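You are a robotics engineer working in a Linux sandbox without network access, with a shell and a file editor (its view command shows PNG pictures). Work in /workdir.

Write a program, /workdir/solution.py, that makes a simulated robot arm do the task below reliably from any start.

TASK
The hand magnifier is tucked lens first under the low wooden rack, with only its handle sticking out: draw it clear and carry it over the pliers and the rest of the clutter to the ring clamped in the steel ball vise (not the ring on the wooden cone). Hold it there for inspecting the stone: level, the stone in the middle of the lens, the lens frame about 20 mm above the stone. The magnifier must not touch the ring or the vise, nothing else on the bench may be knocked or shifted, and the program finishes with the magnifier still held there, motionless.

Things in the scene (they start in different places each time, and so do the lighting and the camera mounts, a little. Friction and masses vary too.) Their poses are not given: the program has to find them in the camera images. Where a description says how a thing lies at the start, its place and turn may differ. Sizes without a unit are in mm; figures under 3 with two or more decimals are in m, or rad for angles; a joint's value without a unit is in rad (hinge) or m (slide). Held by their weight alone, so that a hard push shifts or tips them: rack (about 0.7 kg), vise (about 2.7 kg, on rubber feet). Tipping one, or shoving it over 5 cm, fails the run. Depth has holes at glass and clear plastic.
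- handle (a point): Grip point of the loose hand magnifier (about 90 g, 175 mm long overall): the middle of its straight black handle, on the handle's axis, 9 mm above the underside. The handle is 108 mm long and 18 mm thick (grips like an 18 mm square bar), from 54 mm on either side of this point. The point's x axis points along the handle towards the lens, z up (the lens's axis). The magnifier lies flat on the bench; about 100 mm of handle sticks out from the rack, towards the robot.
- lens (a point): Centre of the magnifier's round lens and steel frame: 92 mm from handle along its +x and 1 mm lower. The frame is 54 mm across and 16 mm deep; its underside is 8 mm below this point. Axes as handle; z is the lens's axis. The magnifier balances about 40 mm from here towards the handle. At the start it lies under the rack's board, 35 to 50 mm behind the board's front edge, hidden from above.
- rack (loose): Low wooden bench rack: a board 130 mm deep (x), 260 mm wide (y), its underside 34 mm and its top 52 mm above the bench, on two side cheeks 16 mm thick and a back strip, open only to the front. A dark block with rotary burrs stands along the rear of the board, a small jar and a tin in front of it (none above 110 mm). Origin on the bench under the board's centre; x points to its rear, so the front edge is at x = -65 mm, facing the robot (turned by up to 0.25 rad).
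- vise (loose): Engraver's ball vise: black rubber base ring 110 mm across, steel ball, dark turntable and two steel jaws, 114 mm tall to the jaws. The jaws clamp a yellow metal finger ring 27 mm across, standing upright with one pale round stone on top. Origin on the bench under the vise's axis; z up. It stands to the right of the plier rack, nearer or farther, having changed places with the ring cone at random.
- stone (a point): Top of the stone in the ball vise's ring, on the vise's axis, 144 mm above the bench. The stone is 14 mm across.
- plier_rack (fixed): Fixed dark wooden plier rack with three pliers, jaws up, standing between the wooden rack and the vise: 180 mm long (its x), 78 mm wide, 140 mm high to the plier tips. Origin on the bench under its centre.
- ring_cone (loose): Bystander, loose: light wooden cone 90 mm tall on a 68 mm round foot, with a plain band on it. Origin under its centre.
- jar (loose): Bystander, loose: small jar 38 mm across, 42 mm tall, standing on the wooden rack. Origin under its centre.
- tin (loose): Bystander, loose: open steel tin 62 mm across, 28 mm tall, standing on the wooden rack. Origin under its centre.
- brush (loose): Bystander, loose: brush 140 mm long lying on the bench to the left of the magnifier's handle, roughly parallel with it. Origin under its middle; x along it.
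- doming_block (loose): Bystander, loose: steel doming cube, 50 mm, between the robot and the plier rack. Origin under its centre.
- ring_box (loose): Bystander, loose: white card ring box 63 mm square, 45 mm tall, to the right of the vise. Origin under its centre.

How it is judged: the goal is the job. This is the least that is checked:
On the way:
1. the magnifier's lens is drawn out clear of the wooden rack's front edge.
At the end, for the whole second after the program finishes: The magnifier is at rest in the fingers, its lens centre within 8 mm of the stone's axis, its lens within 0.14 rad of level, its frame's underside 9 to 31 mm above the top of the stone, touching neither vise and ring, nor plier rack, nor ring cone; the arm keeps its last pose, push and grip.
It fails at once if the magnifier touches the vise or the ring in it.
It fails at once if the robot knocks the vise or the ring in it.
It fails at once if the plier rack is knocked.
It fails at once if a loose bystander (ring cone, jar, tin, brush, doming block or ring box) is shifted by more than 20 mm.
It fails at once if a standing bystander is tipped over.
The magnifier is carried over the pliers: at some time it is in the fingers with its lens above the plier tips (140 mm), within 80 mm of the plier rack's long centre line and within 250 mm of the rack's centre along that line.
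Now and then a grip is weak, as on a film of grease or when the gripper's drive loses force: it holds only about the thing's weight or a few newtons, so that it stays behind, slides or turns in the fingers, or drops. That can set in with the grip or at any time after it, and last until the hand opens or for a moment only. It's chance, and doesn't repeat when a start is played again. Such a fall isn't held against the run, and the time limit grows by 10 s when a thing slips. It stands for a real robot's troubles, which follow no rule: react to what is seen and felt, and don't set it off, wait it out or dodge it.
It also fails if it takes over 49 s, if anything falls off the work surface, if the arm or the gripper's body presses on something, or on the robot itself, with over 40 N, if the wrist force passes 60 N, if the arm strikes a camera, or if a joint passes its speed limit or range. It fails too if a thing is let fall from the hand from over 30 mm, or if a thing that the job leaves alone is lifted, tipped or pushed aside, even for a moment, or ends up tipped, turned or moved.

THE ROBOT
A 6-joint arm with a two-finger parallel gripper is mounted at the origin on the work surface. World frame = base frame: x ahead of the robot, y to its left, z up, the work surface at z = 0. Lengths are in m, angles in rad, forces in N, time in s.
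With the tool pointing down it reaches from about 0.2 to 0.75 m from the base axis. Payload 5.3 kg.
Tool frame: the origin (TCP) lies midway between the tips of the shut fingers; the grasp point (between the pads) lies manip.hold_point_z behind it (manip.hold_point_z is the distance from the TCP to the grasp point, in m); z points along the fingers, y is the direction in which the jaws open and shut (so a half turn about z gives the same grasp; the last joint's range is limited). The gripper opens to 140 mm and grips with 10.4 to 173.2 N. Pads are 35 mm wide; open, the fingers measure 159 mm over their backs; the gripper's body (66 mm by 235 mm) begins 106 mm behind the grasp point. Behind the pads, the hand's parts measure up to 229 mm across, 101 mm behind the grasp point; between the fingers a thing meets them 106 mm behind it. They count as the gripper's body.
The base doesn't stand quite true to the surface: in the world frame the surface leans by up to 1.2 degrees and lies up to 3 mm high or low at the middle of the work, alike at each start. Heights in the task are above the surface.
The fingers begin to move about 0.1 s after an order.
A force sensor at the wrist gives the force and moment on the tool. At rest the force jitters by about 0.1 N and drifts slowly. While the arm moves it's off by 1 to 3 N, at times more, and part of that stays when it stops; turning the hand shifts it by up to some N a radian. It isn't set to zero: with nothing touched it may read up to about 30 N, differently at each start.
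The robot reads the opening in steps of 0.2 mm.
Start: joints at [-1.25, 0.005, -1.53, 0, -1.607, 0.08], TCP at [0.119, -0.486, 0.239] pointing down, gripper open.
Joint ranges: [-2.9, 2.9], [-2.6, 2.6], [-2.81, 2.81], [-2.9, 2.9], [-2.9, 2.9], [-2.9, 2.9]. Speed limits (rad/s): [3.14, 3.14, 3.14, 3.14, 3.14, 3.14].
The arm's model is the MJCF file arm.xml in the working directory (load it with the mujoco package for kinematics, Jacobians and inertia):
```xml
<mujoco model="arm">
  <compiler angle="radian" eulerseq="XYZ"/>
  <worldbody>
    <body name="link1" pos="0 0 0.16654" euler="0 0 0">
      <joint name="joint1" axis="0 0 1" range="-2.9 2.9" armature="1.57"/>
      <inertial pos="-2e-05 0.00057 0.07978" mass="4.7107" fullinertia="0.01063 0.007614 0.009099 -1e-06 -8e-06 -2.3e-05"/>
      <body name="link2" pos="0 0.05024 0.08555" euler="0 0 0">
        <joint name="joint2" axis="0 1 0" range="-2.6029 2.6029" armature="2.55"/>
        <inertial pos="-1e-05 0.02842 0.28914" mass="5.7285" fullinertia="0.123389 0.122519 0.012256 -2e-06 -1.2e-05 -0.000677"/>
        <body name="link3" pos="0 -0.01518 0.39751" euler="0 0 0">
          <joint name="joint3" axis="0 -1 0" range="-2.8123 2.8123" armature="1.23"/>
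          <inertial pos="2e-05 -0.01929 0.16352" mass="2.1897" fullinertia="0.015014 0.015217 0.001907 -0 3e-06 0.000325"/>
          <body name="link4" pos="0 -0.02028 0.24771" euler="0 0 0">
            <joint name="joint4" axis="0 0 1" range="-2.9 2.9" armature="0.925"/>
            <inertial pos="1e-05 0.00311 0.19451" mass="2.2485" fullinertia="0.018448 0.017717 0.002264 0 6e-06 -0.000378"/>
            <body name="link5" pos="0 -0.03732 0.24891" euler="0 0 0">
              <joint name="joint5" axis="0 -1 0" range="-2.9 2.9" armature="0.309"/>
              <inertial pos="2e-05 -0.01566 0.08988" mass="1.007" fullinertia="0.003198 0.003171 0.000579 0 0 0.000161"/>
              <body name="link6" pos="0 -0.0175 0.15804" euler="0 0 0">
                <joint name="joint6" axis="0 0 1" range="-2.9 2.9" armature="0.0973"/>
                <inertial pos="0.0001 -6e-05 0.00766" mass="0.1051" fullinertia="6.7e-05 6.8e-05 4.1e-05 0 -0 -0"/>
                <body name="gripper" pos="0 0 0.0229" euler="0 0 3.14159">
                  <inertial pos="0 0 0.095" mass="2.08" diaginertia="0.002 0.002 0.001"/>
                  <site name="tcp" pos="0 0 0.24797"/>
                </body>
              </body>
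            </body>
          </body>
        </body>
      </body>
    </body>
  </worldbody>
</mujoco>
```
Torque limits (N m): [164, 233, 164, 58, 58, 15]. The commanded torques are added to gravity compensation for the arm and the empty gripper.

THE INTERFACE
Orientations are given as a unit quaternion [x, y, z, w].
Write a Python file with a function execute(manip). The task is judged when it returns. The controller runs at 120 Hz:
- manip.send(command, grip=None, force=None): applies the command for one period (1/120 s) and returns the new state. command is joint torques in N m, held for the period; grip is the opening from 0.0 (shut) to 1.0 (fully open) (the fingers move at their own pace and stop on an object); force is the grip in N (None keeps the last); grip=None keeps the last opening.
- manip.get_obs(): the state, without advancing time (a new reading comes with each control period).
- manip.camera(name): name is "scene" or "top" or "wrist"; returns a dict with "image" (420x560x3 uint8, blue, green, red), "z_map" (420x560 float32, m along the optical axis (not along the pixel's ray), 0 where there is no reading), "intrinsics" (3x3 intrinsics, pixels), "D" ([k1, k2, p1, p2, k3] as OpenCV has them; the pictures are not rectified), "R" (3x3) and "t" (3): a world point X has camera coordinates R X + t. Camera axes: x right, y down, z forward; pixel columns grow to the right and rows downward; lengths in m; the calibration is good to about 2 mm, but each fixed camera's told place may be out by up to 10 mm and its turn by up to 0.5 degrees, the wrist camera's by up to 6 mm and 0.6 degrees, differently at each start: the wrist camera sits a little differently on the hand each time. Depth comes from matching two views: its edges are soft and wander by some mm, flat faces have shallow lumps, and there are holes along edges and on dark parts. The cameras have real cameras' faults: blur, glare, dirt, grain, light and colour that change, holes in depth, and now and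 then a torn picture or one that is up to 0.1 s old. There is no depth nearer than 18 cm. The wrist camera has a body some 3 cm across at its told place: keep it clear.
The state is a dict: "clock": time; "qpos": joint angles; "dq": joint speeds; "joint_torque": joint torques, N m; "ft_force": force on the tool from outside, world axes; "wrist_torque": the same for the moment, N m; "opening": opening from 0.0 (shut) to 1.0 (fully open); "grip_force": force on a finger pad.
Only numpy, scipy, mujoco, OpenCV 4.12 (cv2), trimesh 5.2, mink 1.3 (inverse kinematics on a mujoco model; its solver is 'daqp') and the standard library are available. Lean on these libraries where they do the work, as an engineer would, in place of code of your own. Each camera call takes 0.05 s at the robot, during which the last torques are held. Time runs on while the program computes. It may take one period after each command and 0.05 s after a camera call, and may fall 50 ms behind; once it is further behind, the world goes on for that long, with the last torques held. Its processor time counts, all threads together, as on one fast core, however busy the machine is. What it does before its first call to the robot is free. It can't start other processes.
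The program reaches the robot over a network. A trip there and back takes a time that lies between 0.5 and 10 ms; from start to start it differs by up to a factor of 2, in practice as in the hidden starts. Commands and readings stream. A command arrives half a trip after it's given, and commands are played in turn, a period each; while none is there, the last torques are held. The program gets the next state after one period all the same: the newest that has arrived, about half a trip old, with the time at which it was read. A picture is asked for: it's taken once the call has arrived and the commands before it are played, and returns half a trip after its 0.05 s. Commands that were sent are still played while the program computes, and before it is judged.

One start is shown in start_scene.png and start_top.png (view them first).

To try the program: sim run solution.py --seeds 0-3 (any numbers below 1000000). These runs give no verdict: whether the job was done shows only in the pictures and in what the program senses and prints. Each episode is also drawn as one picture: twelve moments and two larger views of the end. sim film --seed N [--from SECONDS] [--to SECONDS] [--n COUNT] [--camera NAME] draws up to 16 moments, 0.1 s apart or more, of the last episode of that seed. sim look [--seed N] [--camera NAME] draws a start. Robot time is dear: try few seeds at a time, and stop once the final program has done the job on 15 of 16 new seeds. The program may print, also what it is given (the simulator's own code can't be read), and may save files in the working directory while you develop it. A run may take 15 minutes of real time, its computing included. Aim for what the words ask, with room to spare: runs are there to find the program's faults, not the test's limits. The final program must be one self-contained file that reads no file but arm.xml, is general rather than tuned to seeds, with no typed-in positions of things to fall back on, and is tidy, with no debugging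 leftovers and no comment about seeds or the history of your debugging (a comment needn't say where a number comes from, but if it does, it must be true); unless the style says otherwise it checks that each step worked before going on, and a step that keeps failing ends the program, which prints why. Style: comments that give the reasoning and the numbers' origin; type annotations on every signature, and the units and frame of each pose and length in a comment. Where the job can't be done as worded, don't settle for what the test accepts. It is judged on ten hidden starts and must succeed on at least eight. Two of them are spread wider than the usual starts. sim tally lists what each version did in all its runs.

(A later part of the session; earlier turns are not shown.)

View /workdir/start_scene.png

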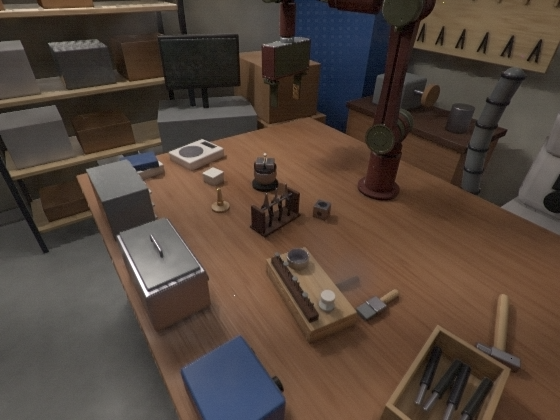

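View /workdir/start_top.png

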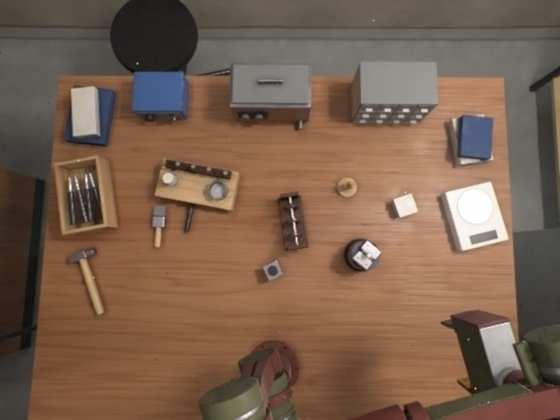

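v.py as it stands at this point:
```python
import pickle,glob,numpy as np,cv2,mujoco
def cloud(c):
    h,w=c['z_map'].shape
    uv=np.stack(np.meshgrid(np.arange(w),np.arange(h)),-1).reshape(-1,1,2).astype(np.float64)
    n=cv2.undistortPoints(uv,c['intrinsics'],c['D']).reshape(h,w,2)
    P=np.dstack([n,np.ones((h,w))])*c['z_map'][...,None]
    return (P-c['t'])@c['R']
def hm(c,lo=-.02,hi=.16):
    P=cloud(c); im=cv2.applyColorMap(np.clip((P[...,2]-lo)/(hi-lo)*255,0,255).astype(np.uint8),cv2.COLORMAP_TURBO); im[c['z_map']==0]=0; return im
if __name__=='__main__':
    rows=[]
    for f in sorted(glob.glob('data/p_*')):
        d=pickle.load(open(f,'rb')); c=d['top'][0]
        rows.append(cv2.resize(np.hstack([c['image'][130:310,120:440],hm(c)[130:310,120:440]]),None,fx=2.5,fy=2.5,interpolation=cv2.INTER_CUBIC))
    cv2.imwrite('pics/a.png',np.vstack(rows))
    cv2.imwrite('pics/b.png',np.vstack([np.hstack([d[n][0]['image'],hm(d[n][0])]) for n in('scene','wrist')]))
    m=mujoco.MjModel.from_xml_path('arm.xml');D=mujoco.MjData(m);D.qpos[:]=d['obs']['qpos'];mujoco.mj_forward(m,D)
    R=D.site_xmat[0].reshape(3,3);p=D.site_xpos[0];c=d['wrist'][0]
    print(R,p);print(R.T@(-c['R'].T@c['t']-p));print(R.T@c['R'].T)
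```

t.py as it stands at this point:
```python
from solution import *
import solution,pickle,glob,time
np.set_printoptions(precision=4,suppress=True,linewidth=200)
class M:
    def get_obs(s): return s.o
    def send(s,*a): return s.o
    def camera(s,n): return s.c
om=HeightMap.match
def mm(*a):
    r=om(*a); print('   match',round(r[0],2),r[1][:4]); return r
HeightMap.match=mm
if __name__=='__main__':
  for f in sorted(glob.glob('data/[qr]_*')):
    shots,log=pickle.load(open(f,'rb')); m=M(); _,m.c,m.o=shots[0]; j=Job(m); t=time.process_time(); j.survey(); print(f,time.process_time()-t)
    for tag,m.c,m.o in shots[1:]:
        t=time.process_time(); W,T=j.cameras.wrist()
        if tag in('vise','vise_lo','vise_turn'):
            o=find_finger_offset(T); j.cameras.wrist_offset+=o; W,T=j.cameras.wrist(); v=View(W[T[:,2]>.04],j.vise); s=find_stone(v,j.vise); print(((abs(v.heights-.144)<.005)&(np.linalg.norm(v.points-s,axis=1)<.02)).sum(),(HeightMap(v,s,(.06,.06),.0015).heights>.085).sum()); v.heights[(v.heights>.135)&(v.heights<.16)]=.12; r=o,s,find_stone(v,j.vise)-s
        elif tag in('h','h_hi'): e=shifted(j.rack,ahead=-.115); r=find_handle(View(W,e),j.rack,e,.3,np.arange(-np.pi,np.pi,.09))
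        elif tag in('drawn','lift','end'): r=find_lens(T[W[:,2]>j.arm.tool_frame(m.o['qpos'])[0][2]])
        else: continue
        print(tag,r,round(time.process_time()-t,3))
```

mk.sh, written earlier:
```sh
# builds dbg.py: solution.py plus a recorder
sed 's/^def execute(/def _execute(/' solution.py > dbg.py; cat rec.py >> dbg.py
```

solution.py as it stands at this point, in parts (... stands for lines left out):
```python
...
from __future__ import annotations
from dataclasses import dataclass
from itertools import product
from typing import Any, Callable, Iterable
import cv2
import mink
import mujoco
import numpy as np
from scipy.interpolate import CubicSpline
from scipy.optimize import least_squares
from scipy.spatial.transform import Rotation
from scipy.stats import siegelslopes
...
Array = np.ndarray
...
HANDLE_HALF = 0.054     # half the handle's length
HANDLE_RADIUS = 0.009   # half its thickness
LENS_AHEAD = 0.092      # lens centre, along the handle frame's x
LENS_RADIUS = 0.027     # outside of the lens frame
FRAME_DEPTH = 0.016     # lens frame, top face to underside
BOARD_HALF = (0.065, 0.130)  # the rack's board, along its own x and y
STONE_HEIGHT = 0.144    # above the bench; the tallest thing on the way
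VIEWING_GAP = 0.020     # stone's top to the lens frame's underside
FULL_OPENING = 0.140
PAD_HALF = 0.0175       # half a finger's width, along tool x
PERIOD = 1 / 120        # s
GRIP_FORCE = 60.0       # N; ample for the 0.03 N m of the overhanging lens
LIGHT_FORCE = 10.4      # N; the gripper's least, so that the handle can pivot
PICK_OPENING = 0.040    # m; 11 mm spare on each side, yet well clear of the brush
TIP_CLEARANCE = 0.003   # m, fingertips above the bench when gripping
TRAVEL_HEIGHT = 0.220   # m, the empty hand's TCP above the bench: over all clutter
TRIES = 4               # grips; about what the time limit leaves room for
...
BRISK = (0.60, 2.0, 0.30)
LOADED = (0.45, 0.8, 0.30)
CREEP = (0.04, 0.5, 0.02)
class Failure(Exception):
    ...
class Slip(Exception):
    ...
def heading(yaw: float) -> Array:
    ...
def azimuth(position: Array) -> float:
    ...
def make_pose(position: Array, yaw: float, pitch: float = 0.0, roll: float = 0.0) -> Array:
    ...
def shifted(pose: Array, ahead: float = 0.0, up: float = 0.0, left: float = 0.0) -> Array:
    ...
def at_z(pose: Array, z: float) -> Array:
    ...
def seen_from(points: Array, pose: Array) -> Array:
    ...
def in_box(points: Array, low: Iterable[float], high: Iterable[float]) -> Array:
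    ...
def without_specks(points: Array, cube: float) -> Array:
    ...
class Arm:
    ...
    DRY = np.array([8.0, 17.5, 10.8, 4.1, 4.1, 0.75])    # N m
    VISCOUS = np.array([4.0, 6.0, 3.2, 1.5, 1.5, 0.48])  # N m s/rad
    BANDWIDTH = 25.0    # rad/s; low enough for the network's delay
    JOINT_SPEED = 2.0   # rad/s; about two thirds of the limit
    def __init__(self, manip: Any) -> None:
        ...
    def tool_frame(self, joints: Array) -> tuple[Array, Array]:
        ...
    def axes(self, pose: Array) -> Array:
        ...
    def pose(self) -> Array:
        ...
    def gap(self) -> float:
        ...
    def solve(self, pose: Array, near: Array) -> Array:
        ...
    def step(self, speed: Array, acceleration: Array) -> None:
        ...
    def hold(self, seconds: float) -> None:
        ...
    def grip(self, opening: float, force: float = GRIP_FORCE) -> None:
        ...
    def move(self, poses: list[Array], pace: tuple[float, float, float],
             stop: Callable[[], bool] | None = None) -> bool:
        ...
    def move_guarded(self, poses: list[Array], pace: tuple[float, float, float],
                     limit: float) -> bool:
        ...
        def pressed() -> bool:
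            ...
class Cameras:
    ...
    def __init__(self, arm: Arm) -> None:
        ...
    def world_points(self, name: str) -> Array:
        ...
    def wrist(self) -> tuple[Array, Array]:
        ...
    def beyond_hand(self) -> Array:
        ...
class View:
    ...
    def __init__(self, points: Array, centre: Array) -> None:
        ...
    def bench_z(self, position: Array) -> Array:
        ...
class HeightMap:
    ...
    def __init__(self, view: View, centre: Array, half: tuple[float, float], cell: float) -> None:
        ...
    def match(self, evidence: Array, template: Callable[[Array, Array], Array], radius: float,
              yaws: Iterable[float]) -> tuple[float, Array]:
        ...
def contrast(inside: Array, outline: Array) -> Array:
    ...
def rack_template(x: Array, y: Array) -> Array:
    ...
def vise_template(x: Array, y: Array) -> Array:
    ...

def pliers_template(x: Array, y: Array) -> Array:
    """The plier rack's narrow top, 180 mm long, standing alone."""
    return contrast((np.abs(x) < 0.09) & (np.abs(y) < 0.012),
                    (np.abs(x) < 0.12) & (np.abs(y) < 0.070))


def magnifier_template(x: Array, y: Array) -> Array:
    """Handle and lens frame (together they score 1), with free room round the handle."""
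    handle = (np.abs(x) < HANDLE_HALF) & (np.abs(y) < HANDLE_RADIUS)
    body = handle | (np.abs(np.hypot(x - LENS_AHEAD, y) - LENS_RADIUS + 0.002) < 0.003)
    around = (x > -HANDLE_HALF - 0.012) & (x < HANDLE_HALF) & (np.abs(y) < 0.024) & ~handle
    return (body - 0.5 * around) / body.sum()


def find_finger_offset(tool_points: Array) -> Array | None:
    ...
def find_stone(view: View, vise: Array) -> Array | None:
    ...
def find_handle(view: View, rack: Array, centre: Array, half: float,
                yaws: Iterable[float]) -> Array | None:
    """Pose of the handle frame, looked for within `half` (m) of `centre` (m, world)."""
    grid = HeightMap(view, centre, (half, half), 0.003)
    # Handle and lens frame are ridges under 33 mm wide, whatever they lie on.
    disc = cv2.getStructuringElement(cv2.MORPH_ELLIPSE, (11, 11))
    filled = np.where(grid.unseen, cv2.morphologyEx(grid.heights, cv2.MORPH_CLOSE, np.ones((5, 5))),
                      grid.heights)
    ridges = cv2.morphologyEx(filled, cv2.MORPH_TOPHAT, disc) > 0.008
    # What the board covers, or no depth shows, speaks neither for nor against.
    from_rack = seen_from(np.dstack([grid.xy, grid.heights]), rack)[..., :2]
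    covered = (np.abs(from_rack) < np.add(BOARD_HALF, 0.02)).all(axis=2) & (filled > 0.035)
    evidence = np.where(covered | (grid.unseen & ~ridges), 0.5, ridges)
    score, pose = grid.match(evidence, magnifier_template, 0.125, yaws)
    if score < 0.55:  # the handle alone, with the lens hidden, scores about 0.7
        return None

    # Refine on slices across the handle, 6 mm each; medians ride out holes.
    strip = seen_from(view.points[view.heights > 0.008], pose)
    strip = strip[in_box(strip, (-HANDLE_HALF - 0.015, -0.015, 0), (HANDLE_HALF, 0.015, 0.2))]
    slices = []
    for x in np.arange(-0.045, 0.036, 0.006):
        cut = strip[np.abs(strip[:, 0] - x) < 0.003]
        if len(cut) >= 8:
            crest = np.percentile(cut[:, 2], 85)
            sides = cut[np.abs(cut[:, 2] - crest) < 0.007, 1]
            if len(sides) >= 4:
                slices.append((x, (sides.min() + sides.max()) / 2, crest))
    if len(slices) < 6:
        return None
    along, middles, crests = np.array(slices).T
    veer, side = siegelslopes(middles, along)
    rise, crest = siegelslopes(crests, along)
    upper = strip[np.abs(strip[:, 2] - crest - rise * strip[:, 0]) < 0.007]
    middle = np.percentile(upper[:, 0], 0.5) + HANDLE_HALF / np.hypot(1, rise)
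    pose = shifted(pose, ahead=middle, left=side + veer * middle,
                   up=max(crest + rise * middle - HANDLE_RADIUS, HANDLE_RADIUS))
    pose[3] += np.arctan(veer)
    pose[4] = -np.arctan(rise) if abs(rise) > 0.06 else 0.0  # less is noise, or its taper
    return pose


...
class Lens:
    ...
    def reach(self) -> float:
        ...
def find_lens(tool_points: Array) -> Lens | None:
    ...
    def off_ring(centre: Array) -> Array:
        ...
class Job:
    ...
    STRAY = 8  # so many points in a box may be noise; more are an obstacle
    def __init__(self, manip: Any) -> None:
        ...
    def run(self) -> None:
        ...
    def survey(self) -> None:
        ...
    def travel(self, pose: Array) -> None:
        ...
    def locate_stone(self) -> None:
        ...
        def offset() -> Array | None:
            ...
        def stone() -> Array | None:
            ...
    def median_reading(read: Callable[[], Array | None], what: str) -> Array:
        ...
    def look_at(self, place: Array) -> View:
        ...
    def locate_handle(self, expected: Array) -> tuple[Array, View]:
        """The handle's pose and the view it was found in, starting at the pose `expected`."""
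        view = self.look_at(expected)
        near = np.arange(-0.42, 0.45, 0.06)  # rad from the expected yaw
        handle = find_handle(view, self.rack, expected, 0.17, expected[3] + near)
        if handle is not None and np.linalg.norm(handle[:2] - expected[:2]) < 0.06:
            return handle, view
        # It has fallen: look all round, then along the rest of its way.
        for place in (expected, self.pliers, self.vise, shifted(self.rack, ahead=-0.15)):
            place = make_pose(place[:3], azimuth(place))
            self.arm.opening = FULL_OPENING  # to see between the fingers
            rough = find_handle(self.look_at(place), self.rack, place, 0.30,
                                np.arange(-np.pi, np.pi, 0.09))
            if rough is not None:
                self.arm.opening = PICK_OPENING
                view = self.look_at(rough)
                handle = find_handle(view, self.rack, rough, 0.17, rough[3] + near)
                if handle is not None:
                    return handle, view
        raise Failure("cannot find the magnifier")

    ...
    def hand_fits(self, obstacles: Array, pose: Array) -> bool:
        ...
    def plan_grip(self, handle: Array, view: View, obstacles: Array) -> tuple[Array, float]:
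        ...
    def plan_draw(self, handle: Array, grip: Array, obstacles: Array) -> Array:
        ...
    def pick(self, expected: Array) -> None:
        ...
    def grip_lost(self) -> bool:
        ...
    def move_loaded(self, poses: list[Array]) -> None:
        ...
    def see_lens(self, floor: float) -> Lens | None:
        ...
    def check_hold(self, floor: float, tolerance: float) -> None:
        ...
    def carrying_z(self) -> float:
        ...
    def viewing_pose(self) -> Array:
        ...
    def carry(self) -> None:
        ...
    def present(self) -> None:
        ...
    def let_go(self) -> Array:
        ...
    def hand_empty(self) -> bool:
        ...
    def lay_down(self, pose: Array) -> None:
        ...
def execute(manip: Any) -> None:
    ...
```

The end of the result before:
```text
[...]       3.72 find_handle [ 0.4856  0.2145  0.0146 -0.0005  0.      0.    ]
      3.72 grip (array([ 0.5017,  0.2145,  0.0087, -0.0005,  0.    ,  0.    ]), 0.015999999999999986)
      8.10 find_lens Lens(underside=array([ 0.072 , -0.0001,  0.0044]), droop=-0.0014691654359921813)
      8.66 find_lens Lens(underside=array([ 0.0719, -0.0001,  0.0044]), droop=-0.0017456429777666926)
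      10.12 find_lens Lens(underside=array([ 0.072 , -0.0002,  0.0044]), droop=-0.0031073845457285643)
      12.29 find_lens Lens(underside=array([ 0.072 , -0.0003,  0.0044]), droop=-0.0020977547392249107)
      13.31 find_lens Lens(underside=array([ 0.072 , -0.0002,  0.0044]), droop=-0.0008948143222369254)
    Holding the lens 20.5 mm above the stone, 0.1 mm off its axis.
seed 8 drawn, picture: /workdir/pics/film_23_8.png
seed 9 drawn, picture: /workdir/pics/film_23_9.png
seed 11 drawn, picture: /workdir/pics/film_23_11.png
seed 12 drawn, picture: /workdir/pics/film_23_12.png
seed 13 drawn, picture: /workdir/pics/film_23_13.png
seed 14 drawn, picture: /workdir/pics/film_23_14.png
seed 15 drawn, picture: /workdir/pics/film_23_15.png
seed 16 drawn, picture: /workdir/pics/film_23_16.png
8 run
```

```bash
cd /workdir; cat > inj.sh <<'E'
# usage: inj.sh seed stage delay duration opening_mm hide ; stage = n-th move begun after the fingers shut
sh mk.sh; cp dbg.py inj_$1.py; cat >> inj_$1.py <<F
_n=[0,None]; _mv=Arm.move
def _move(s,*a,**k):
    if s.opening==0:
        _n[0]+=1
        if _n[0]==$2: _n[1]=s.state['clock']+$3; print('INJECT at',_n[1])
    return _mv(s,*a,**k)
Arm.move=_move
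def inject(s,g,f):
    if _n[1] and g>0: _n[1]=None
    if _n[1] and 0<s.o['clock']-_n[1]<$4: return $5/140,10.4
    return g,f
_send=Rec.send
def _s(s,*a):
    o=_send(s,*a)
    if $6 and _n[1] and o['opening']>.09: o=dict(o,grip_force=60.)
    return o
Rec.send=_s
F
sim run inj_$1.py --seeds $1 | grep -v -e ' med ' -e '0\.[01][0-9] match' -e '^1 run'; rm inj_$1.py
E
sh inj.sh 20 2 0.25 9 20 1; sh inj.sh 21 5 0.3 9 17.9 1; sh inj.sh 22 5 0.55 0.3 22 1;  sh inj.sh 23 6 0.4 9 0 0
```

```text
seed 20: ran (22.02 s, 0.42 s of it while the program computed)
  peaks (forces smoothed over 0.04 s; joint_speed as a share of its limit): {'wrist_N': 4.82, 'joint_speed': 0.38}
  printed:
    data/s_218603756.pkl
      4.37 match (0.7484520077705383, array([0.5101, 0.2494, 0.0049, 0.16  , 0.    , 0.    ]))
      4.37 find_handle [0.5197 0.2516 0.0139 0.1481 0.     0.    ]
      4.37 grip (array([0.5395, 0.2546, 0.008 , 0.1481, 0.    , 0.    ]), 0.01999999999999999)
    INJECT at 7.9333
      8.68 find_lens Lens(underside=array([0.1142, 0.0004, 0.0088]), droop=0.017246512696146965)
      8.74 find_lens Lens(underside=array([0.1142, 0.0005, 0.0088]), droop=0.015077413991093636)
      8.80 find_lens Lens(underside=array([0.1141, 0.0005, 0.0089]), droop=0.015987785533070564)
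    8.8 s: the magnifier slid or turned in the fingers
      11.09 match (0.8533123135566711, array([0.4698, 0.245 , 0.0044, 0.1481, 0.    , 0.    ]))
      11.09 find_handle [0.4718 0.2458 0.0134 0.1509 0.     0.    ]
      11.09 grip (array([0.5055, 0.251 , 0.0076, 0.1509, 0.    , 0.    ]), 0.034)
      15.25 find_lens Lens(underside=array([0.0577, 0.0003, 0.0032]), droop=-0.01582459732890129)
      15.80 find_lens Lens(underside=array([0.0577, 0.0002, 0.0032]), droop=-0.01376174483448267)
      17.23 find_lens Lens(underside=array([0.0577, 0.0001, 0.0032]), droop=-0.014901121146976948)
      19.66 find_lens Lens(underside=array([0.0578, 0.0001, 0.0032]), droop=-0.015020836144685745)
      20.62 find_lens Lens(underside=array([0.0578, 0.0001, 0.0032]), droop=-0.014412119053304195)
    Holding the lens 21.0 mm above the stone, 0.1 mm off its axis.
seed 20 drawn, picture: /workdir/pics/film_24_20.png
seed 21: ran (15.92 s, 0.22 s of it while the program computed)
  peaks (forces smoothed over 0.04 s; joint_speed as a share of its limit): {'wrist_N': 4.33, 'joint_speed': 0.4}
  printed:
    data/s_218652793.pkl
      4.33 match (0.741406261920929, array([ 0.5233,  0.3608,  0.0073, -0.32  ,  0.    ,  0.    ]))
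      4.33 find_handle [ 0.5287  0.3593  0.0163 -0.303   0.      0.    ]
      4.33 grip (array([ 0.546 ,  0.354 ,  0.0103, -0.303 ,  0.    ,  0.    ]), 0.017999999999999988)
      8.61 find_lens Lens(underside=array([ 0.0702, -0.0004,  0.0037]), droop=-0.001751202275045216)
      9.16 find_lens Lens(underside=array([ 0.0701, -0.0004,  0.0038]), droop=-0.0005337190232239664)
      10.61 find_lens Lens(underside=array([ 0.0701, -0.0005,  0.0037]), droop=0.0011144735617563128)
    INJECT at 10.9083
      13.50 find_lens Lens(underside=array([ 0.0699, -0.0001,  0.0044]), droop=0.003459555096924305)
      14.52 find_lens Lens(underside=array([0.0699, 0.    , 0.0045]), droop=0.003534491639584303)
    Holding the lens 20.8 mm above the stone, 0.5 mm off its axis.
seed 21 drawn, picture: /workdir/pics/film_25_21.png
seed 22: ran (36.3 s, 1.27 s of it while the program computed)
  peaks (forces smoothed over 0.04 s; joint_speed as a share of its limit): {'wrist_N': 4.79, 'joint_speed': 0.58}
  printed:
    data/s_218691602.pkl
      3.66 match (0.7507739663124084, array([0.4714, 0.2858, 0.0068, 0.2   , 0.    , 0.    ]))
      3.66 find_handle [0.4772 0.2873 0.0158 0.1678 0.     0.    ]
      3.66 grip (array([0.497 , 0.2907, 0.0101, 0.1678, 0.    , 0.    ]), 0.01999999999999999)
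      8.00 find_lens Lens(underside=array([ 0.0681, -0.0002,  0.005 ]), droop=-0.012882431037724018)
      8.55 find_lens Lens(underside=array([ 0.0681, -0.0002,  0.0051]), droop=-0.013542142696678638)
      10.01 find_lens Lens(underside=array([ 0.0681, -0.0004,  0.005 ]), droop=-0.01355178002268076)
    INJECT at 10.558300000000001
    11.3 s: the grip gave way
      12.10 match (0.478056401014328, array([ 0.3905, -0.0235,  0.0003,  0.1372,  0.    ,  0.    ]))
      12.10 find_handle None
      12.70 match (0.6442006230354309, array([ 0.3265,  0.2005,  0.0036, -1.8816,  0.    ,  0.    ]))
      12.70 find_handle [ 0.3318  0.2131  0.0126 -1.8966  0.      0.    ]
      16.14 match (0.6040372848510742, array([ 0.3268,  0.1991,  0.0041, -1.8966,  0.    ,  0.    ]))
      16.14 find_handle [ 0.3311  0.2124  0.0131 -1.8934  0.      0.    ]
      16.14 grip (array([ 0.3203,  0.1802,  0.0067, -1.8934,  0.    ,  0.    ]), 0.034)
      19.85 find_lens None
      19.91 find_lens None
      19.97 find_lens None
    20.0 s: the magnifier slid or turned in the fingers
      20.12 find_lens None
      22.95 match (0.5921875238418579, array([ 0.3273,  0.1992,  0.004 , -1.8934,  0.    ,  0.    ]))
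      22.95 find_handle [ 0.3317  0.2133  0.013  -1.8906  0.      0.    ]
      22.95 grip (array([ 0.3211,  0.1812,  0.0066, -1.8906,  0.    ,  0.    ]), 0.034)
      26.57 find_lens None
      26.64 find_lens None
      26.70 find_lens None
    26.7 s: the magnifier slid or turned in the fingers
      26.86 find_lens None
      29.68 match (0.5921875238418579, array([ 0.3281,  0.2002,  0.004 , -1.8906,  0.    ,  0.    ]))
      29.68 find_handle [ 0.3315  0.2135  0.013  -1.8877  0.      0.    ]
      29.68 grip (array([ 0.321 ,  0.1813,  0.0067, -1.8877,  0.    ,  0.    ]), 0.034)
      33.27 find_lens None
      33.33 find_lens None
      33.38 find_lens None
    33.4 s: the magnifier slid or turned in the fingers
      33.55 find_lens None
    Stopped: no grip held in 4 tries
seed 22 drawn, picture: /workdir/pics/film_26_22.png
seed 23: ran (30.7 s, 0.35 s of it while the program computed)
  peaks (forces smoothed over 0.04 s; joint_speed as a share of its limit): {'wrist_N': 4.83, 'joint_speed': 0.43}
  printed:
    data/s_218780104.pkl
      3.77 match (0.7398753762245178, array([ 0.5383,  0.2298,  0.0058, -0.26  ,  0.    ,  0.    ]))
      3.77 find_handle [ 0.547   0.2269  0.0148 -0.256   0.      0.    ]
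      3.77 grip (array([ 0.5645,  0.2225,  0.0088, -0.256 ,  0.    ,  0.    ]), 0.017999999999999988)
      8.07 find_lens Lens(underside=array([ 0.0721, -0.    ,  0.0038]), droop=0.008567909710109234)
      8.62 find_lens Lens(underside=array([ 0.072 , -0.0001,  0.0038]), droop=0.007340298965573311)
      10.07 find_lens Lens(underside=array([ 0.0721, -0.0002,  0.0038]), droop=0.003517385572195053)
      12.74 find_lens Lens(underside=array([ 0.072 , -0.0002,  0.0039]), droop=0.007179738022387028)
    INJECT at 13.1417
    13.5 s: the grip gave way
      16.86 find_lens Lens(underside=array([0.0716, 0.0001, 0.0039]), droop=0.008683742955327034)
      20.58 match (0.9535603523254395, array([ 0.4536,  0.2503,  0.0057, -0.256 ,  0.    ,  0.    ]))
      20.58 find_handle [ 0.4566  0.2491  0.0147 -0.2517  0.      0.    ]
      20.58 grip (array([ 0.4896,  0.2407,  0.0088, -0.2517,  0.    ,  0.    ]), 0.034)
      24.20 find_lens Lens(underside=array([0.0553, 0.0001, 0.0039]), droop=-0.010172979906201363)
      25.61 find_lens Lens(underside=array([0.0554, 0.0001, 0.004 ]), droop=-0.011293803341686726)
      28.31 find_lens Lens(underside=array([0.0553, 0.    , 0.0041]), droop=-0.006796565838158131)
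      29.25 find_lens Lens(underside=array([0.0552, 0.0001, 0.0039]), droop=-0.005320830270648003)
    Holding the lens 21.0 mm above the stone, 0.0 mm off its axis.
seed 23 drawn, picture: /workdir/pics/film_27_23.png
```

```bash
cd /workdir; cat > show.py <<'E'
from v import *
import sys
shots,log=pickle.load(open(sys.argv[1],'rb')); ims=[]
for t in sys.argv[2:]:
    n,c,o=min(shots,key=lambda s:abs(s[2]['clock']-float(t))); ims.append(np.vstack([c['image'],hm(c,-.01,.08)]))
cv2.imwrite('pics/a.png',np.hstack(ims))
E
python show.py data/s_218691602.pkl 12.65 16.1 19.85; python - <<'E'
import pickle
s,l=pickle.load(open('/workdir/data/s_218652793.pkl','rb'))
print([(round(o['clock'],1),round(o['grip_force'],1),round(o['opening']*140,1)) for o in l[::30] if o['clock']>10.5])
E
```

View /workdir/pics/a.png

```text
[(10.5, 59.8, 17.6), (10.8, 59.8, 17.6), (11.1, 5.2, 17.9), (11.3, 2.2, 17.9), (11.6, 2.2, 17.9), (11.8, 2.2, 17.9), (12.1, 2.2, 17.9), (12.3, 2.2, 17.9), (12.6, 2.2, 17.9), (12.8, 2.2, 17.9), (13.1, 2.2, 17.9), (13.3, 2.2, 17.9), (13.6, 2.2, 17.9), (13.9, 2.2, 17.9), (14.1, 2.2, 17.9), (14.4, 2.2, 17.9)]
```

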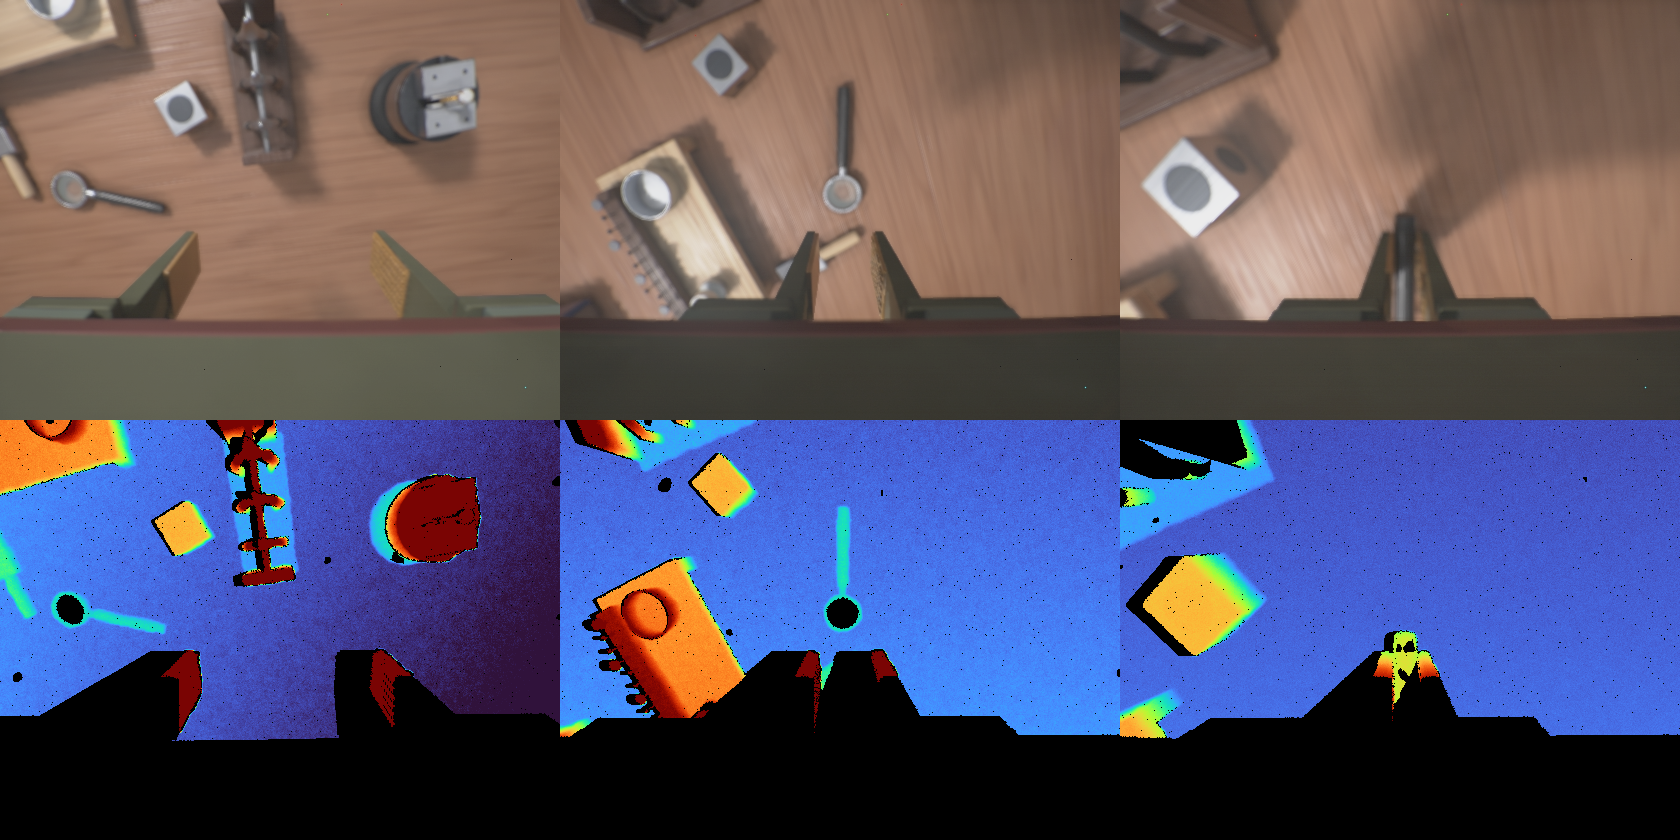

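```bash
cd /workdir; python - <<'E'
s=open('solution.py').read()
s=s.replace('''def magnifier_template(x''','''def on_lens_frame(x: Array, y: Array) -> Array:
    """The cells of the lens frame, a ring 4 mm wide that blurs to 6 mm."""
    return np.abs(np.hypot(x - LENS_AHEAD, y) - (LENS_RADIUS - 0.002)) < 0.003


def magnifier_template(x''')
s=s.replace("handle | (np.abs(np.hypot(x - LENS_AHEAD, y) - LENS_RADIUS + 0.002) < 0.003)","handle | on_lens_frame(x, y)")
s=s.replace('''    from_rack = seen_from(np.dstack([grid.xy, grid.heights]), rack)[..., :2]
''','''    cells = np.dstack([grid.xy, grid.heights])
    from_rack = seen_from(cells, rack)[..., :2]
''')
s=s.replace('''    if score < 0.55:  # the handle alone, with the lens hidden, scores about 0.7
''','''    # With the lens hidden the score is about 0.7. A bar with bare bench where the
    # lens should be is something else, or the handle taken end for end.
    from_handle = seen_from(cells, pose)
    ring = evidence[on_lens_frame(from_handle[..., 0], from_handle[..., 1])]
    if score < 0.55 or len(ring) == 0 or ring.mean() < 0.3:
''')
s=s.replace("place, 0.30,","place, 0.40,").replace("rough, 0.17, rough[3] + near)","rough, 0.17, rough[3] + np.r_[near, near + np.pi])")
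open('solution.py','w').write(s)
E
sh inj.sh 22 5 0.55 0.3 22 1; sh inj.sh 24 5 0.2 9 17.965 1; sh inj.sh 25 5 1.3 0.1 22 0
```

```text
seed 22: ran (34.67 s, 1.5 s of it while the program computed)
  peaks (forces smoothed over 0.04 s; joint_speed as a share of its limit): {'wrist_N': 4.81, 'joint_speed': 0.58}
  printed:
    data/s_219095109.pkl
      3.73 match (0.7383900880813599, array([0.4684, 0.2858, 0.0069, 0.14  , 0.    , 0.    ]))
      3.73 find_handle [0.4778 0.2873 0.0159 0.1612 0.     0.    ]
      3.73 grip (array([0.4976, 0.2906, 0.0103, 0.1612, 0.    , 0.    ]), 0.01999999999999999)
      8.08 find_lens Lens(underside=array([ 0.0675, -0.0003,  0.0051]), droop=-0.014795747585594654)
      8.63 find_lens Lens(underside=array([ 0.0675, -0.0004,  0.0051]), droop=-0.012145591899752617)
      10.08 find_lens Lens(underside=array([ 0.0675, -0.0005,  0.005 ]), droop=-0.012902256101369858)
    INJECT at 10.6333
    11.4 s: the grip gave way
      12.17 match (0.514843761920929, array([ 0.3912, -0.0168,  0.0006, -0.0409,  0.    ,  0.    ]))
      12.17 find_handle None
      12.77 match (0.9223602414131165, array([0.3232, 0.2002, 0.0037, 1.2684, 0.    , 0.    ]))
      12.77 find_handle [0.3242 0.203  0.0127 1.2725 0.     0.    ]
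      14.56 match (0.9234375357627869, array([0.3252, 0.207 , 0.0043, 1.2725, 0.    , 0.    ]))
      14.56 find_handle [0.3245 0.2082 0.0133 1.2731 0.     0.    ]
      14.56 grip (array([0.3345, 0.2408, 0.0081, 1.2731, 0.    , 0.    ]), 0.034)
      18.26 find_lens None
      18.32 find_lens None
      18.38 find_lens None
    18.4 s: the magnifier slid or turned in the fingers
      18.53 find_lens None
      21.35 match (0.9451410174369812, array([0.3235, 0.2058, 0.0042, 1.2731, 0.    , 0.    ]))
      21.35 find_handle [0.3245 0.2091 0.0132 1.2815 0.     0.    ]
      21.35 grip (array([0.3343, 0.2418, 0.008 , 1.2815, 0.    , 0.    ]), 0.034)
      24.91 find_lens None
      24.98 find_lens None
      25.03 find_lens None
    25.0 s: the magnifier slid or turned in the fingers
      25.19 find_lens None
      28.02 match (0.9541139602661133, array([0.3233, 0.2068, 0.0042, 1.2815, 0.    , 0.    ]))
      28.02 find_handle [0.3241 0.2082 0.0132 1.2837 0.     0.    ]
      28.02 grip (array([0.3338, 0.2409, 0.008 , 1.2837, 0.    , 0.    ]), 0.034)
      31.57 find_lens None
      31.63 find_lens None
      31.69 find_lens None
    31.7 s: the magnifier slid or turned in the fingers
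      31.86 find_lens None
    Stopped: no grip held in 4 tries
seed 22 drawn, picture: /workdir/pics/film_28_22.png
seed 24: ran (30.38 s, 1.02 s of it while the program computed)
  peaks (forces smoothed over 0.04 s; joint_speed as a share of its limit): {'wrist_N': 4.85, 'joint_speed': 0.64}
  printed:
    data/s_219170043.pkl
      3.69 match (0.7422600388526917, array([ 0.5401,  0.1946,  0.0053, -0.1   ,  0.    ,  0.    ]))
      3.69 find_handle [ 0.5451  0.1945  0.0143 -0.091   0.      0.    ]
      3.69 grip (array([ 0.5611,  0.1932,  0.0085, -0.091 ,  0.    ,  0.    ]), 0.015999999999999986)
      8.03 find_lens Lens(underside=array([0.0713, 0.    , 0.0035]), droop=-0.00683827418833971)
      8.58 find_lens Lens(underside=array([0.0712, 0.    , 0.0036]), droop=-0.004478740971535444)
      10.04 find_lens Lens(underside=array([0.0712, 0.    , 0.0036]), droop=-0.005643295589834452)
    INJECT at 10.2417
      12.26 find_lens None
      12.32 find_lens None
      12.38 find_lens None
    12.4 s: the magnifier slid or turned in the fingers
      14.57 find_lens None
      18.91 match (0.8990683555603027, array([0.4397, 0.1189, 0.0027, 0.029 , 0.    , 0.    ]))
      18.91 find_handle [0.4416 0.1208 0.0117 0.0339 0.     0.    ]
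      19.82 match (0.9083850979804993, array([0.4377, 0.1199, 0.0027, 0.0084, 0.    , 0.    ]))
      19.82 find_handle [0.4407 0.1209 0.0117 0.0343 0.     0.    ]
      20.89 match (0.9320987462997437, array([0.4387, 0.1219, 0.0032, 0.0343, 0.    , 0.    ]))
      20.89 find_handle [0.4399 0.1212 0.0122 0.0376 0.     0.    ]
      20.89 grip (array([0.4739, 0.1226, 0.0065, 0.0376, 0.    , 0.    ]), 0.034)
      24.62 find_lens Lens(underside=array([ 0.0554, -0.0001,  0.0036]), droop=-0.0146817397326231)
      26.03 find_lens Lens(underside=array([ 0.0553, -0.    ,  0.0037]), droop=-0.0148974834010005)
      27.97 find_lens Lens(underside=array([ 0.0554, -0.0002,  0.0036]), droop=-0.0159726832062006)
      28.91 find_lens Lens(underside=array([ 0.0555, -0.0001,  0.0036]), droop=-0.01716218888759613)
    Holding the lens 20.4 mm above the stone, 0.1 mm off its axis.
seed 24 drawn, picture: /workdir/pics/film_29_24.png
seed 25: stopped at 12.46 s: the force at the wrist passed 60 N (12.46 s, 0.19 s of it while the program computed)
  peaks (forces smoothed over 0.04 s; joint_speed as a share of its limit): {'wrist_N': 61.27, 'joint_speed': 0.4}
  printed:
    data/s_219230188.pkl
      3.93 match (0.7779503464698792, array([0.4964, 0.1532, 0.0048, 0.04  , 0.    , 0.    ]))
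      3.93 find_handle [0.5014 0.1544 0.0138 0.0181 0.     0.    ]
      3.93 grip (array([0.5274, 0.155 , 0.0082, 0.0181, 0.    , 0.    ]), 0.025999999999999995)
      8.22 find_lens Lens(underside=array([0.0616, 0.0001, 0.0041]), droop=-0.023646844550967216)
      8.77 find_lens Lens(underside=array([0.0616, 0.0001, 0.0041]), droop=-0.023880459368228912)
      10.21 find_lens Lens(underside=array([ 0.0616, -0.    ,  0.0041]), droop=-0.024528654292225838)
    INJECT at 11.5083
    10.7 s: the grip gave way
      10.83 find_lens Lens(underside=array([ 0.0597, -0.0005,  0.0126]), droop=0.08466637879610062)
seed 25 drawn, picture: /workdir/pics/film_30_25.png
```

```bash
cd /workdir; python show.py data/s_219095109.pkl 14.5 18.2 24.9; mv pics/a.png pics/b.png; python show.py data/s_219170043.pkl 12.2 14.5 18.85; python - <<'E'
import pickle,numpy as np
np.set_printoptions(precision=2,suppress=True)
from t import *
m=M();m.o={'qpos':np.zeros(6)};A=Arm(m)
for f,a,b,k in(('219230188',10.1,13,6),('219170043',12,18,16)):
  s,l=pickle.load(open(f'/workdir/data/s_{f}.pkl','rb'))
  for o in l[::k]:
    if a<o['clock']<b: print(round(o['clock'],2),round(o['grip_force'],1),round(o['opening']*140,1),o['ft_force'].round(1),A.tool_frame(o['qpos'])[0])
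E
sim film --seed 24 --from 10.5 --to 18 --n 16 --camera wrist
```

View /workdir/pics/b.png

View /workdir/pics/a.png

```text
10.11 59.8 17.6 [ 0.8 -7.  -0.2] [0.4395 0.1498 0.2543]
10.22 59.8 17.6 [ 0.6 -7.  -0.5] [0.4395 0.1498 0.2543]
10.27 59.8 17.6 [ 0.6 -7.  -0.8] [0.4395 0.1498 0.2543]
10.32 59.8 17.6 [ 0.4 -6.  -0.7] [0.4397 0.1493 0.2543]
10.37 19.1 17.9 [ 1.5 -6.3 -0.9] [0.4399 0.1479 0.2543]
10.42 9.7 17.9 [ 0.8 -7.1 -0.7] [0.4394 0.1455 0.2543]
10.47 60.0 17.6 [ 0.3 -7.  -0.8] [0.4387 0.1426 0.2542]
10.52 60.0 17.6 [ 0.4 -7.5 -1.1] [0.4381 0.1397 0.2542]
10.57 60.0 17.6 [ 0.2 -8.4 -1.2] [0.4375 0.1373 0.2542]
10.62 60.0 17.6 [ 0.4 -7.9 -1.1] [0.4371 0.1355 0.2542]
10.67 60.0 17.6 [ 2.1 -8.8  0.2] [0.4372 0.1349 0.2543]
10.72 60.0 17.6 [ 0.5 -7.1 -0.4] [0.4371 0.1349 0.2543]
10.77 60.0 17.6 [ 0.6 -6.6 -0.7] [0.4371 0.1349 0.2543]
10.87 60.0 17.6 [ 0.6 -7.1 -1.1] [0.4371 0.1349 0.2543]
10.92 60.0 17.6 [ 0.9 -7.   0.4] [0.4369 0.1348 0.254 ]
10.97 60.0 17.6 [-0.2 -7.3  0.4] [0.4359 0.1345 0.2525]
11.02 60.0 17.6 [ 0.1 -7.6  0.8] [0.4355 0.1343 0.2495]
11.07 60.0 17.6 [ 0.7 -7.4  0.5] [0.4357 0.1345 0.2448]
11.12 60.0 17.6 [ 0.3 -7.3  0.4] [0.4359 0.1353 0.2383]
11.17 60.0 17.6 [ 0.9 -6.8  1.1] [0.4363 0.1363 0.2298]
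11.22 60.0 17.6 [ 1.3 -8.2  1.3] [0.4367 0.1373 0.2196]
11.27 60.0 17.6 [ 0.4 -7.1  0.4] [0.4371 0.1384 0.2074]
11.32 60.0 17.6 [ 0.1 -7.5  0.2] [0.4375 0.1396 0.1936]
11.37 60.0 17.6 [ 1.6 -6.7  0.3] [0.438  0.1408 0.1786]
11.42 60.0 17.6 [ 0.4 -6.7  0.8] [0.4384 0.1422 0.1626]
11.47 60.0 17.6 [-0.1 -7.3 -0.7] [0.4389 0.1435 0.1461]
11.52 60.0 17.6 [ 1.2 -7.4 -0.5] [0.4393 0.1449 0.1295]
11.57 10.4 17.9 [ 0.9 -8.1 -1.1] [0.4398 0.1463 0.1132]
11.62 10.4 17.9 [ 1.1 -6.6 -0.9] [0.4402 0.1475 0.0975]
11.67 0.0 20.4 [ 0.9 -6.9 -0.8] [0.4406 0.1488 0.0829]
11.72 0.0 21.4 [ 0.8 -6.8 -0.8] [0.441  0.1499 0.0697]
11.77 0.0 15.3 [ 0.7 -6.6 -1.1] [0.4413 0.1508 0.058 ]
11.82 0.0 5.8 [ 1.  -6.4 -1.3] [0.4416 0.1516 0.0481]
11.87 0.0 2.0 [ 0.5 -6.8 -0.8] [0.4418 0.1522 0.0401]
11.92 0.0 0.7 [ 1.  -7.2 -1.6] [0.4419 0.1526 0.0341]
11.97 0.0 0.5 [ 0.7 -6.6 -1. ] [0.4421 0.1528 0.0301]
12.02 0.0 0.5 [ 0.6 -7.1 -1. ] [0.4422 0.1528 0.0277]
12.07 0.0 0.5 [ 0.5 -7.3 -1.7] [0.4423 0.1529 0.0268]
12.12 0.0 0.5 [-0.3 -7.6 -0.6] [0.4423 0.1529 0.0268]
12.17 0.0 0.5 [ 0.5 -7.  -0. ] [0.4423 0.1529 0.0269]
12.22 0.0 0.5 [ 0.8 -7.   0.2] [0.4423 0.1529 0.0269]
12.27 0.0 0.5 [ 0.8 -7.   0.4] [0.4424 0.1529 0.0269]
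12.32 0.0 0.5 [ 0.4 -6.9  1.7] [0.442  0.1527 0.0258]
12.37 0.0 0.5 [ 1.1 -7.3  1.3] [0.4413 0.1526 0.0224]
12.42 36.5 0.5 [ -9.4 -12.5  71.8] [0.4413 0.1529 0.0203]
12.06 0.0 17.9 [-1.3 -1.8  3.3] [ 0.3857 -0.2752  0.2621]
12.19 0.0 17.9 [-1.6 -2.3  3.5] [ 0.3857 -0.2752  0.2621]
12.47 0.0 17.9 [-2.6 -3.8  3.6] [ 0.3857 -0.2752  0.262 ]
12.61 0.0 17.9 [-2.4 -3.5  3.6] [ 0.3872 -0.2705  0.2623]
12.74 0.0 17.9 [-2.1 -3.8  3.1] [ 0.3894 -0.2559  0.2622]
12.88 0.0 17.9 [-2.6 -3.6  3.7] [ 0.3937 -0.2301  0.2622]
13.01 0.0 17.9 [-2.7 -3.9  3.1] [ 0.3993 -0.1926  0.2622]
13.14 0.0 17.9 [-2.4 -3.   3.9] [ 0.4075 -0.145   0.2622]
13.28 0.0 17.9 [-2.  -3.6  3.7] [ 0.4163 -0.0902  0.2622]
13.41 0.0 17.9 [-0.6 -3.6  3.5] [ 0.4244 -0.0317  0.262 ]
13.54 0.0 17.9 [-1.1 -2.9  3.3] [0.4341 0.0263 0.2619]
13.68 0.0 17.9 [-1.8 -1.4  3.3] [0.4444 0.0805 0.2621]
13.81 0.0 17.9 [-1.5 -2.4  4.6] [0.4525 0.1267 0.2621]
13.94 0.0 17.9 [-1.4 -0.5  4.3] [0.4586 0.1617 0.2622]
14.07 0.0 17.9 [-1.5 -0.9  3.5] [0.4622 0.1854 0.2622]
14.21 0.0 17.9 [-1.1 -1.3  3.2] [0.4641 0.1979 0.2622]
14.34 0.0 17.9 [-1.2 -1.6  2.7] [0.4647 0.2016 0.2621]
14.47 0.0 17.9 [-1.4 -2.3  3.3] [0.4646 0.2016 0.2621]
14.66 0.0 17.9 [-2.  -2.6  5.1] [0.4649 0.2017 0.2621]
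14.79 0.0 17.9 [-2.8 -2.2  4.8] [0.47   0.2022 0.2554]
14.93 0.0 17.9 [-2.2 -2.3  4.6] [0.4814 0.2009 0.2374]
15.06 0.0 17.9 [-2.3 -2.3  4.1] [0.4992 0.1991 0.2096]
15.19 0.0 17.9 [-0.5 -3.1  3.5] [0.5203 0.197  0.1767]
15.32 0.0 17.9 [-0.6 -2.9  2.8] [0.5402 0.1951 0.1457]
15.46 0.0 17.9 [-0.4 -2.   1.6] [0.5545 0.1935 0.1222]
15.59 0.0 17.9 [-0.3 -2.6  2.5] [0.5621 0.1929 0.1109]
15.72 0.0 17.9 [-1.  -2.2  4.4] [0.5631 0.1929 0.1087]
15.86 0.0 17.9 [-1.8 -2.8  3.1] [0.563  0.1929 0.1087]
15.99 0.0 17.9 [ 0.7 -2.7  3.4] [0.5598 0.1928 0.1087]
16.12 0.0 17.9 [-0.2 -3.2  4.8] [0.5444 0.1944 0.1069]
16.26 0.0 17.9 [-1.4 -2.2  5.4] [0.5177 0.1971 0.0973]
16.39 0.0 17.9 [-2.6 -2.3  5. ] [0.4899 0.1996 0.0751]
16.52 0.0 17.9 [-2.8 -2.   2. ] [0.4724 0.2012 0.0459]
16.66 0.0 17.9 [-2.9 -2.3  1.8] [0.4666 0.2016 0.0228]
16.79 0.0 17.9 [-1.6 -2.7  2.1] [0.4661 0.2014 0.012 ]
16.93 0.0 17.9 [-1.2 -2.4  4.3] [0.4661 0.2014 0.0111]
17.06 0.0 26.2 [-1.6 -2.6  3.3] [0.4661 0.2014 0.011 ]
17.19 0.0 39.2 [-1.5 -2.5  3.5] [0.4661 0.2014 0.0111]
17.32 0.0 40.0 [-1.4 -2.5  3.7] [0.4661 0.2014 0.011 ]
17.46 0.0 40.0 [-1.4 -2.4  0.3] [0.4661 0.2014 0.0112]
17.59 0.0 40.0 [-1.6 -2.8 -2.1] [0.466  0.2015 0.0289]
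17.73 0.0 40.0 [-0.9 -2.6  1.7] [0.4659 0.2018 0.0799]
17.86 0.0 40.0 [-0.9 -2.4  5.9] [0.4657 0.202  0.1448]
17.99 0.0 40.0 [-0.9 -2.4  7.9] [0.4657 0.2021 0.1943]
picture: /workdir/pics/part_0_24.png
```

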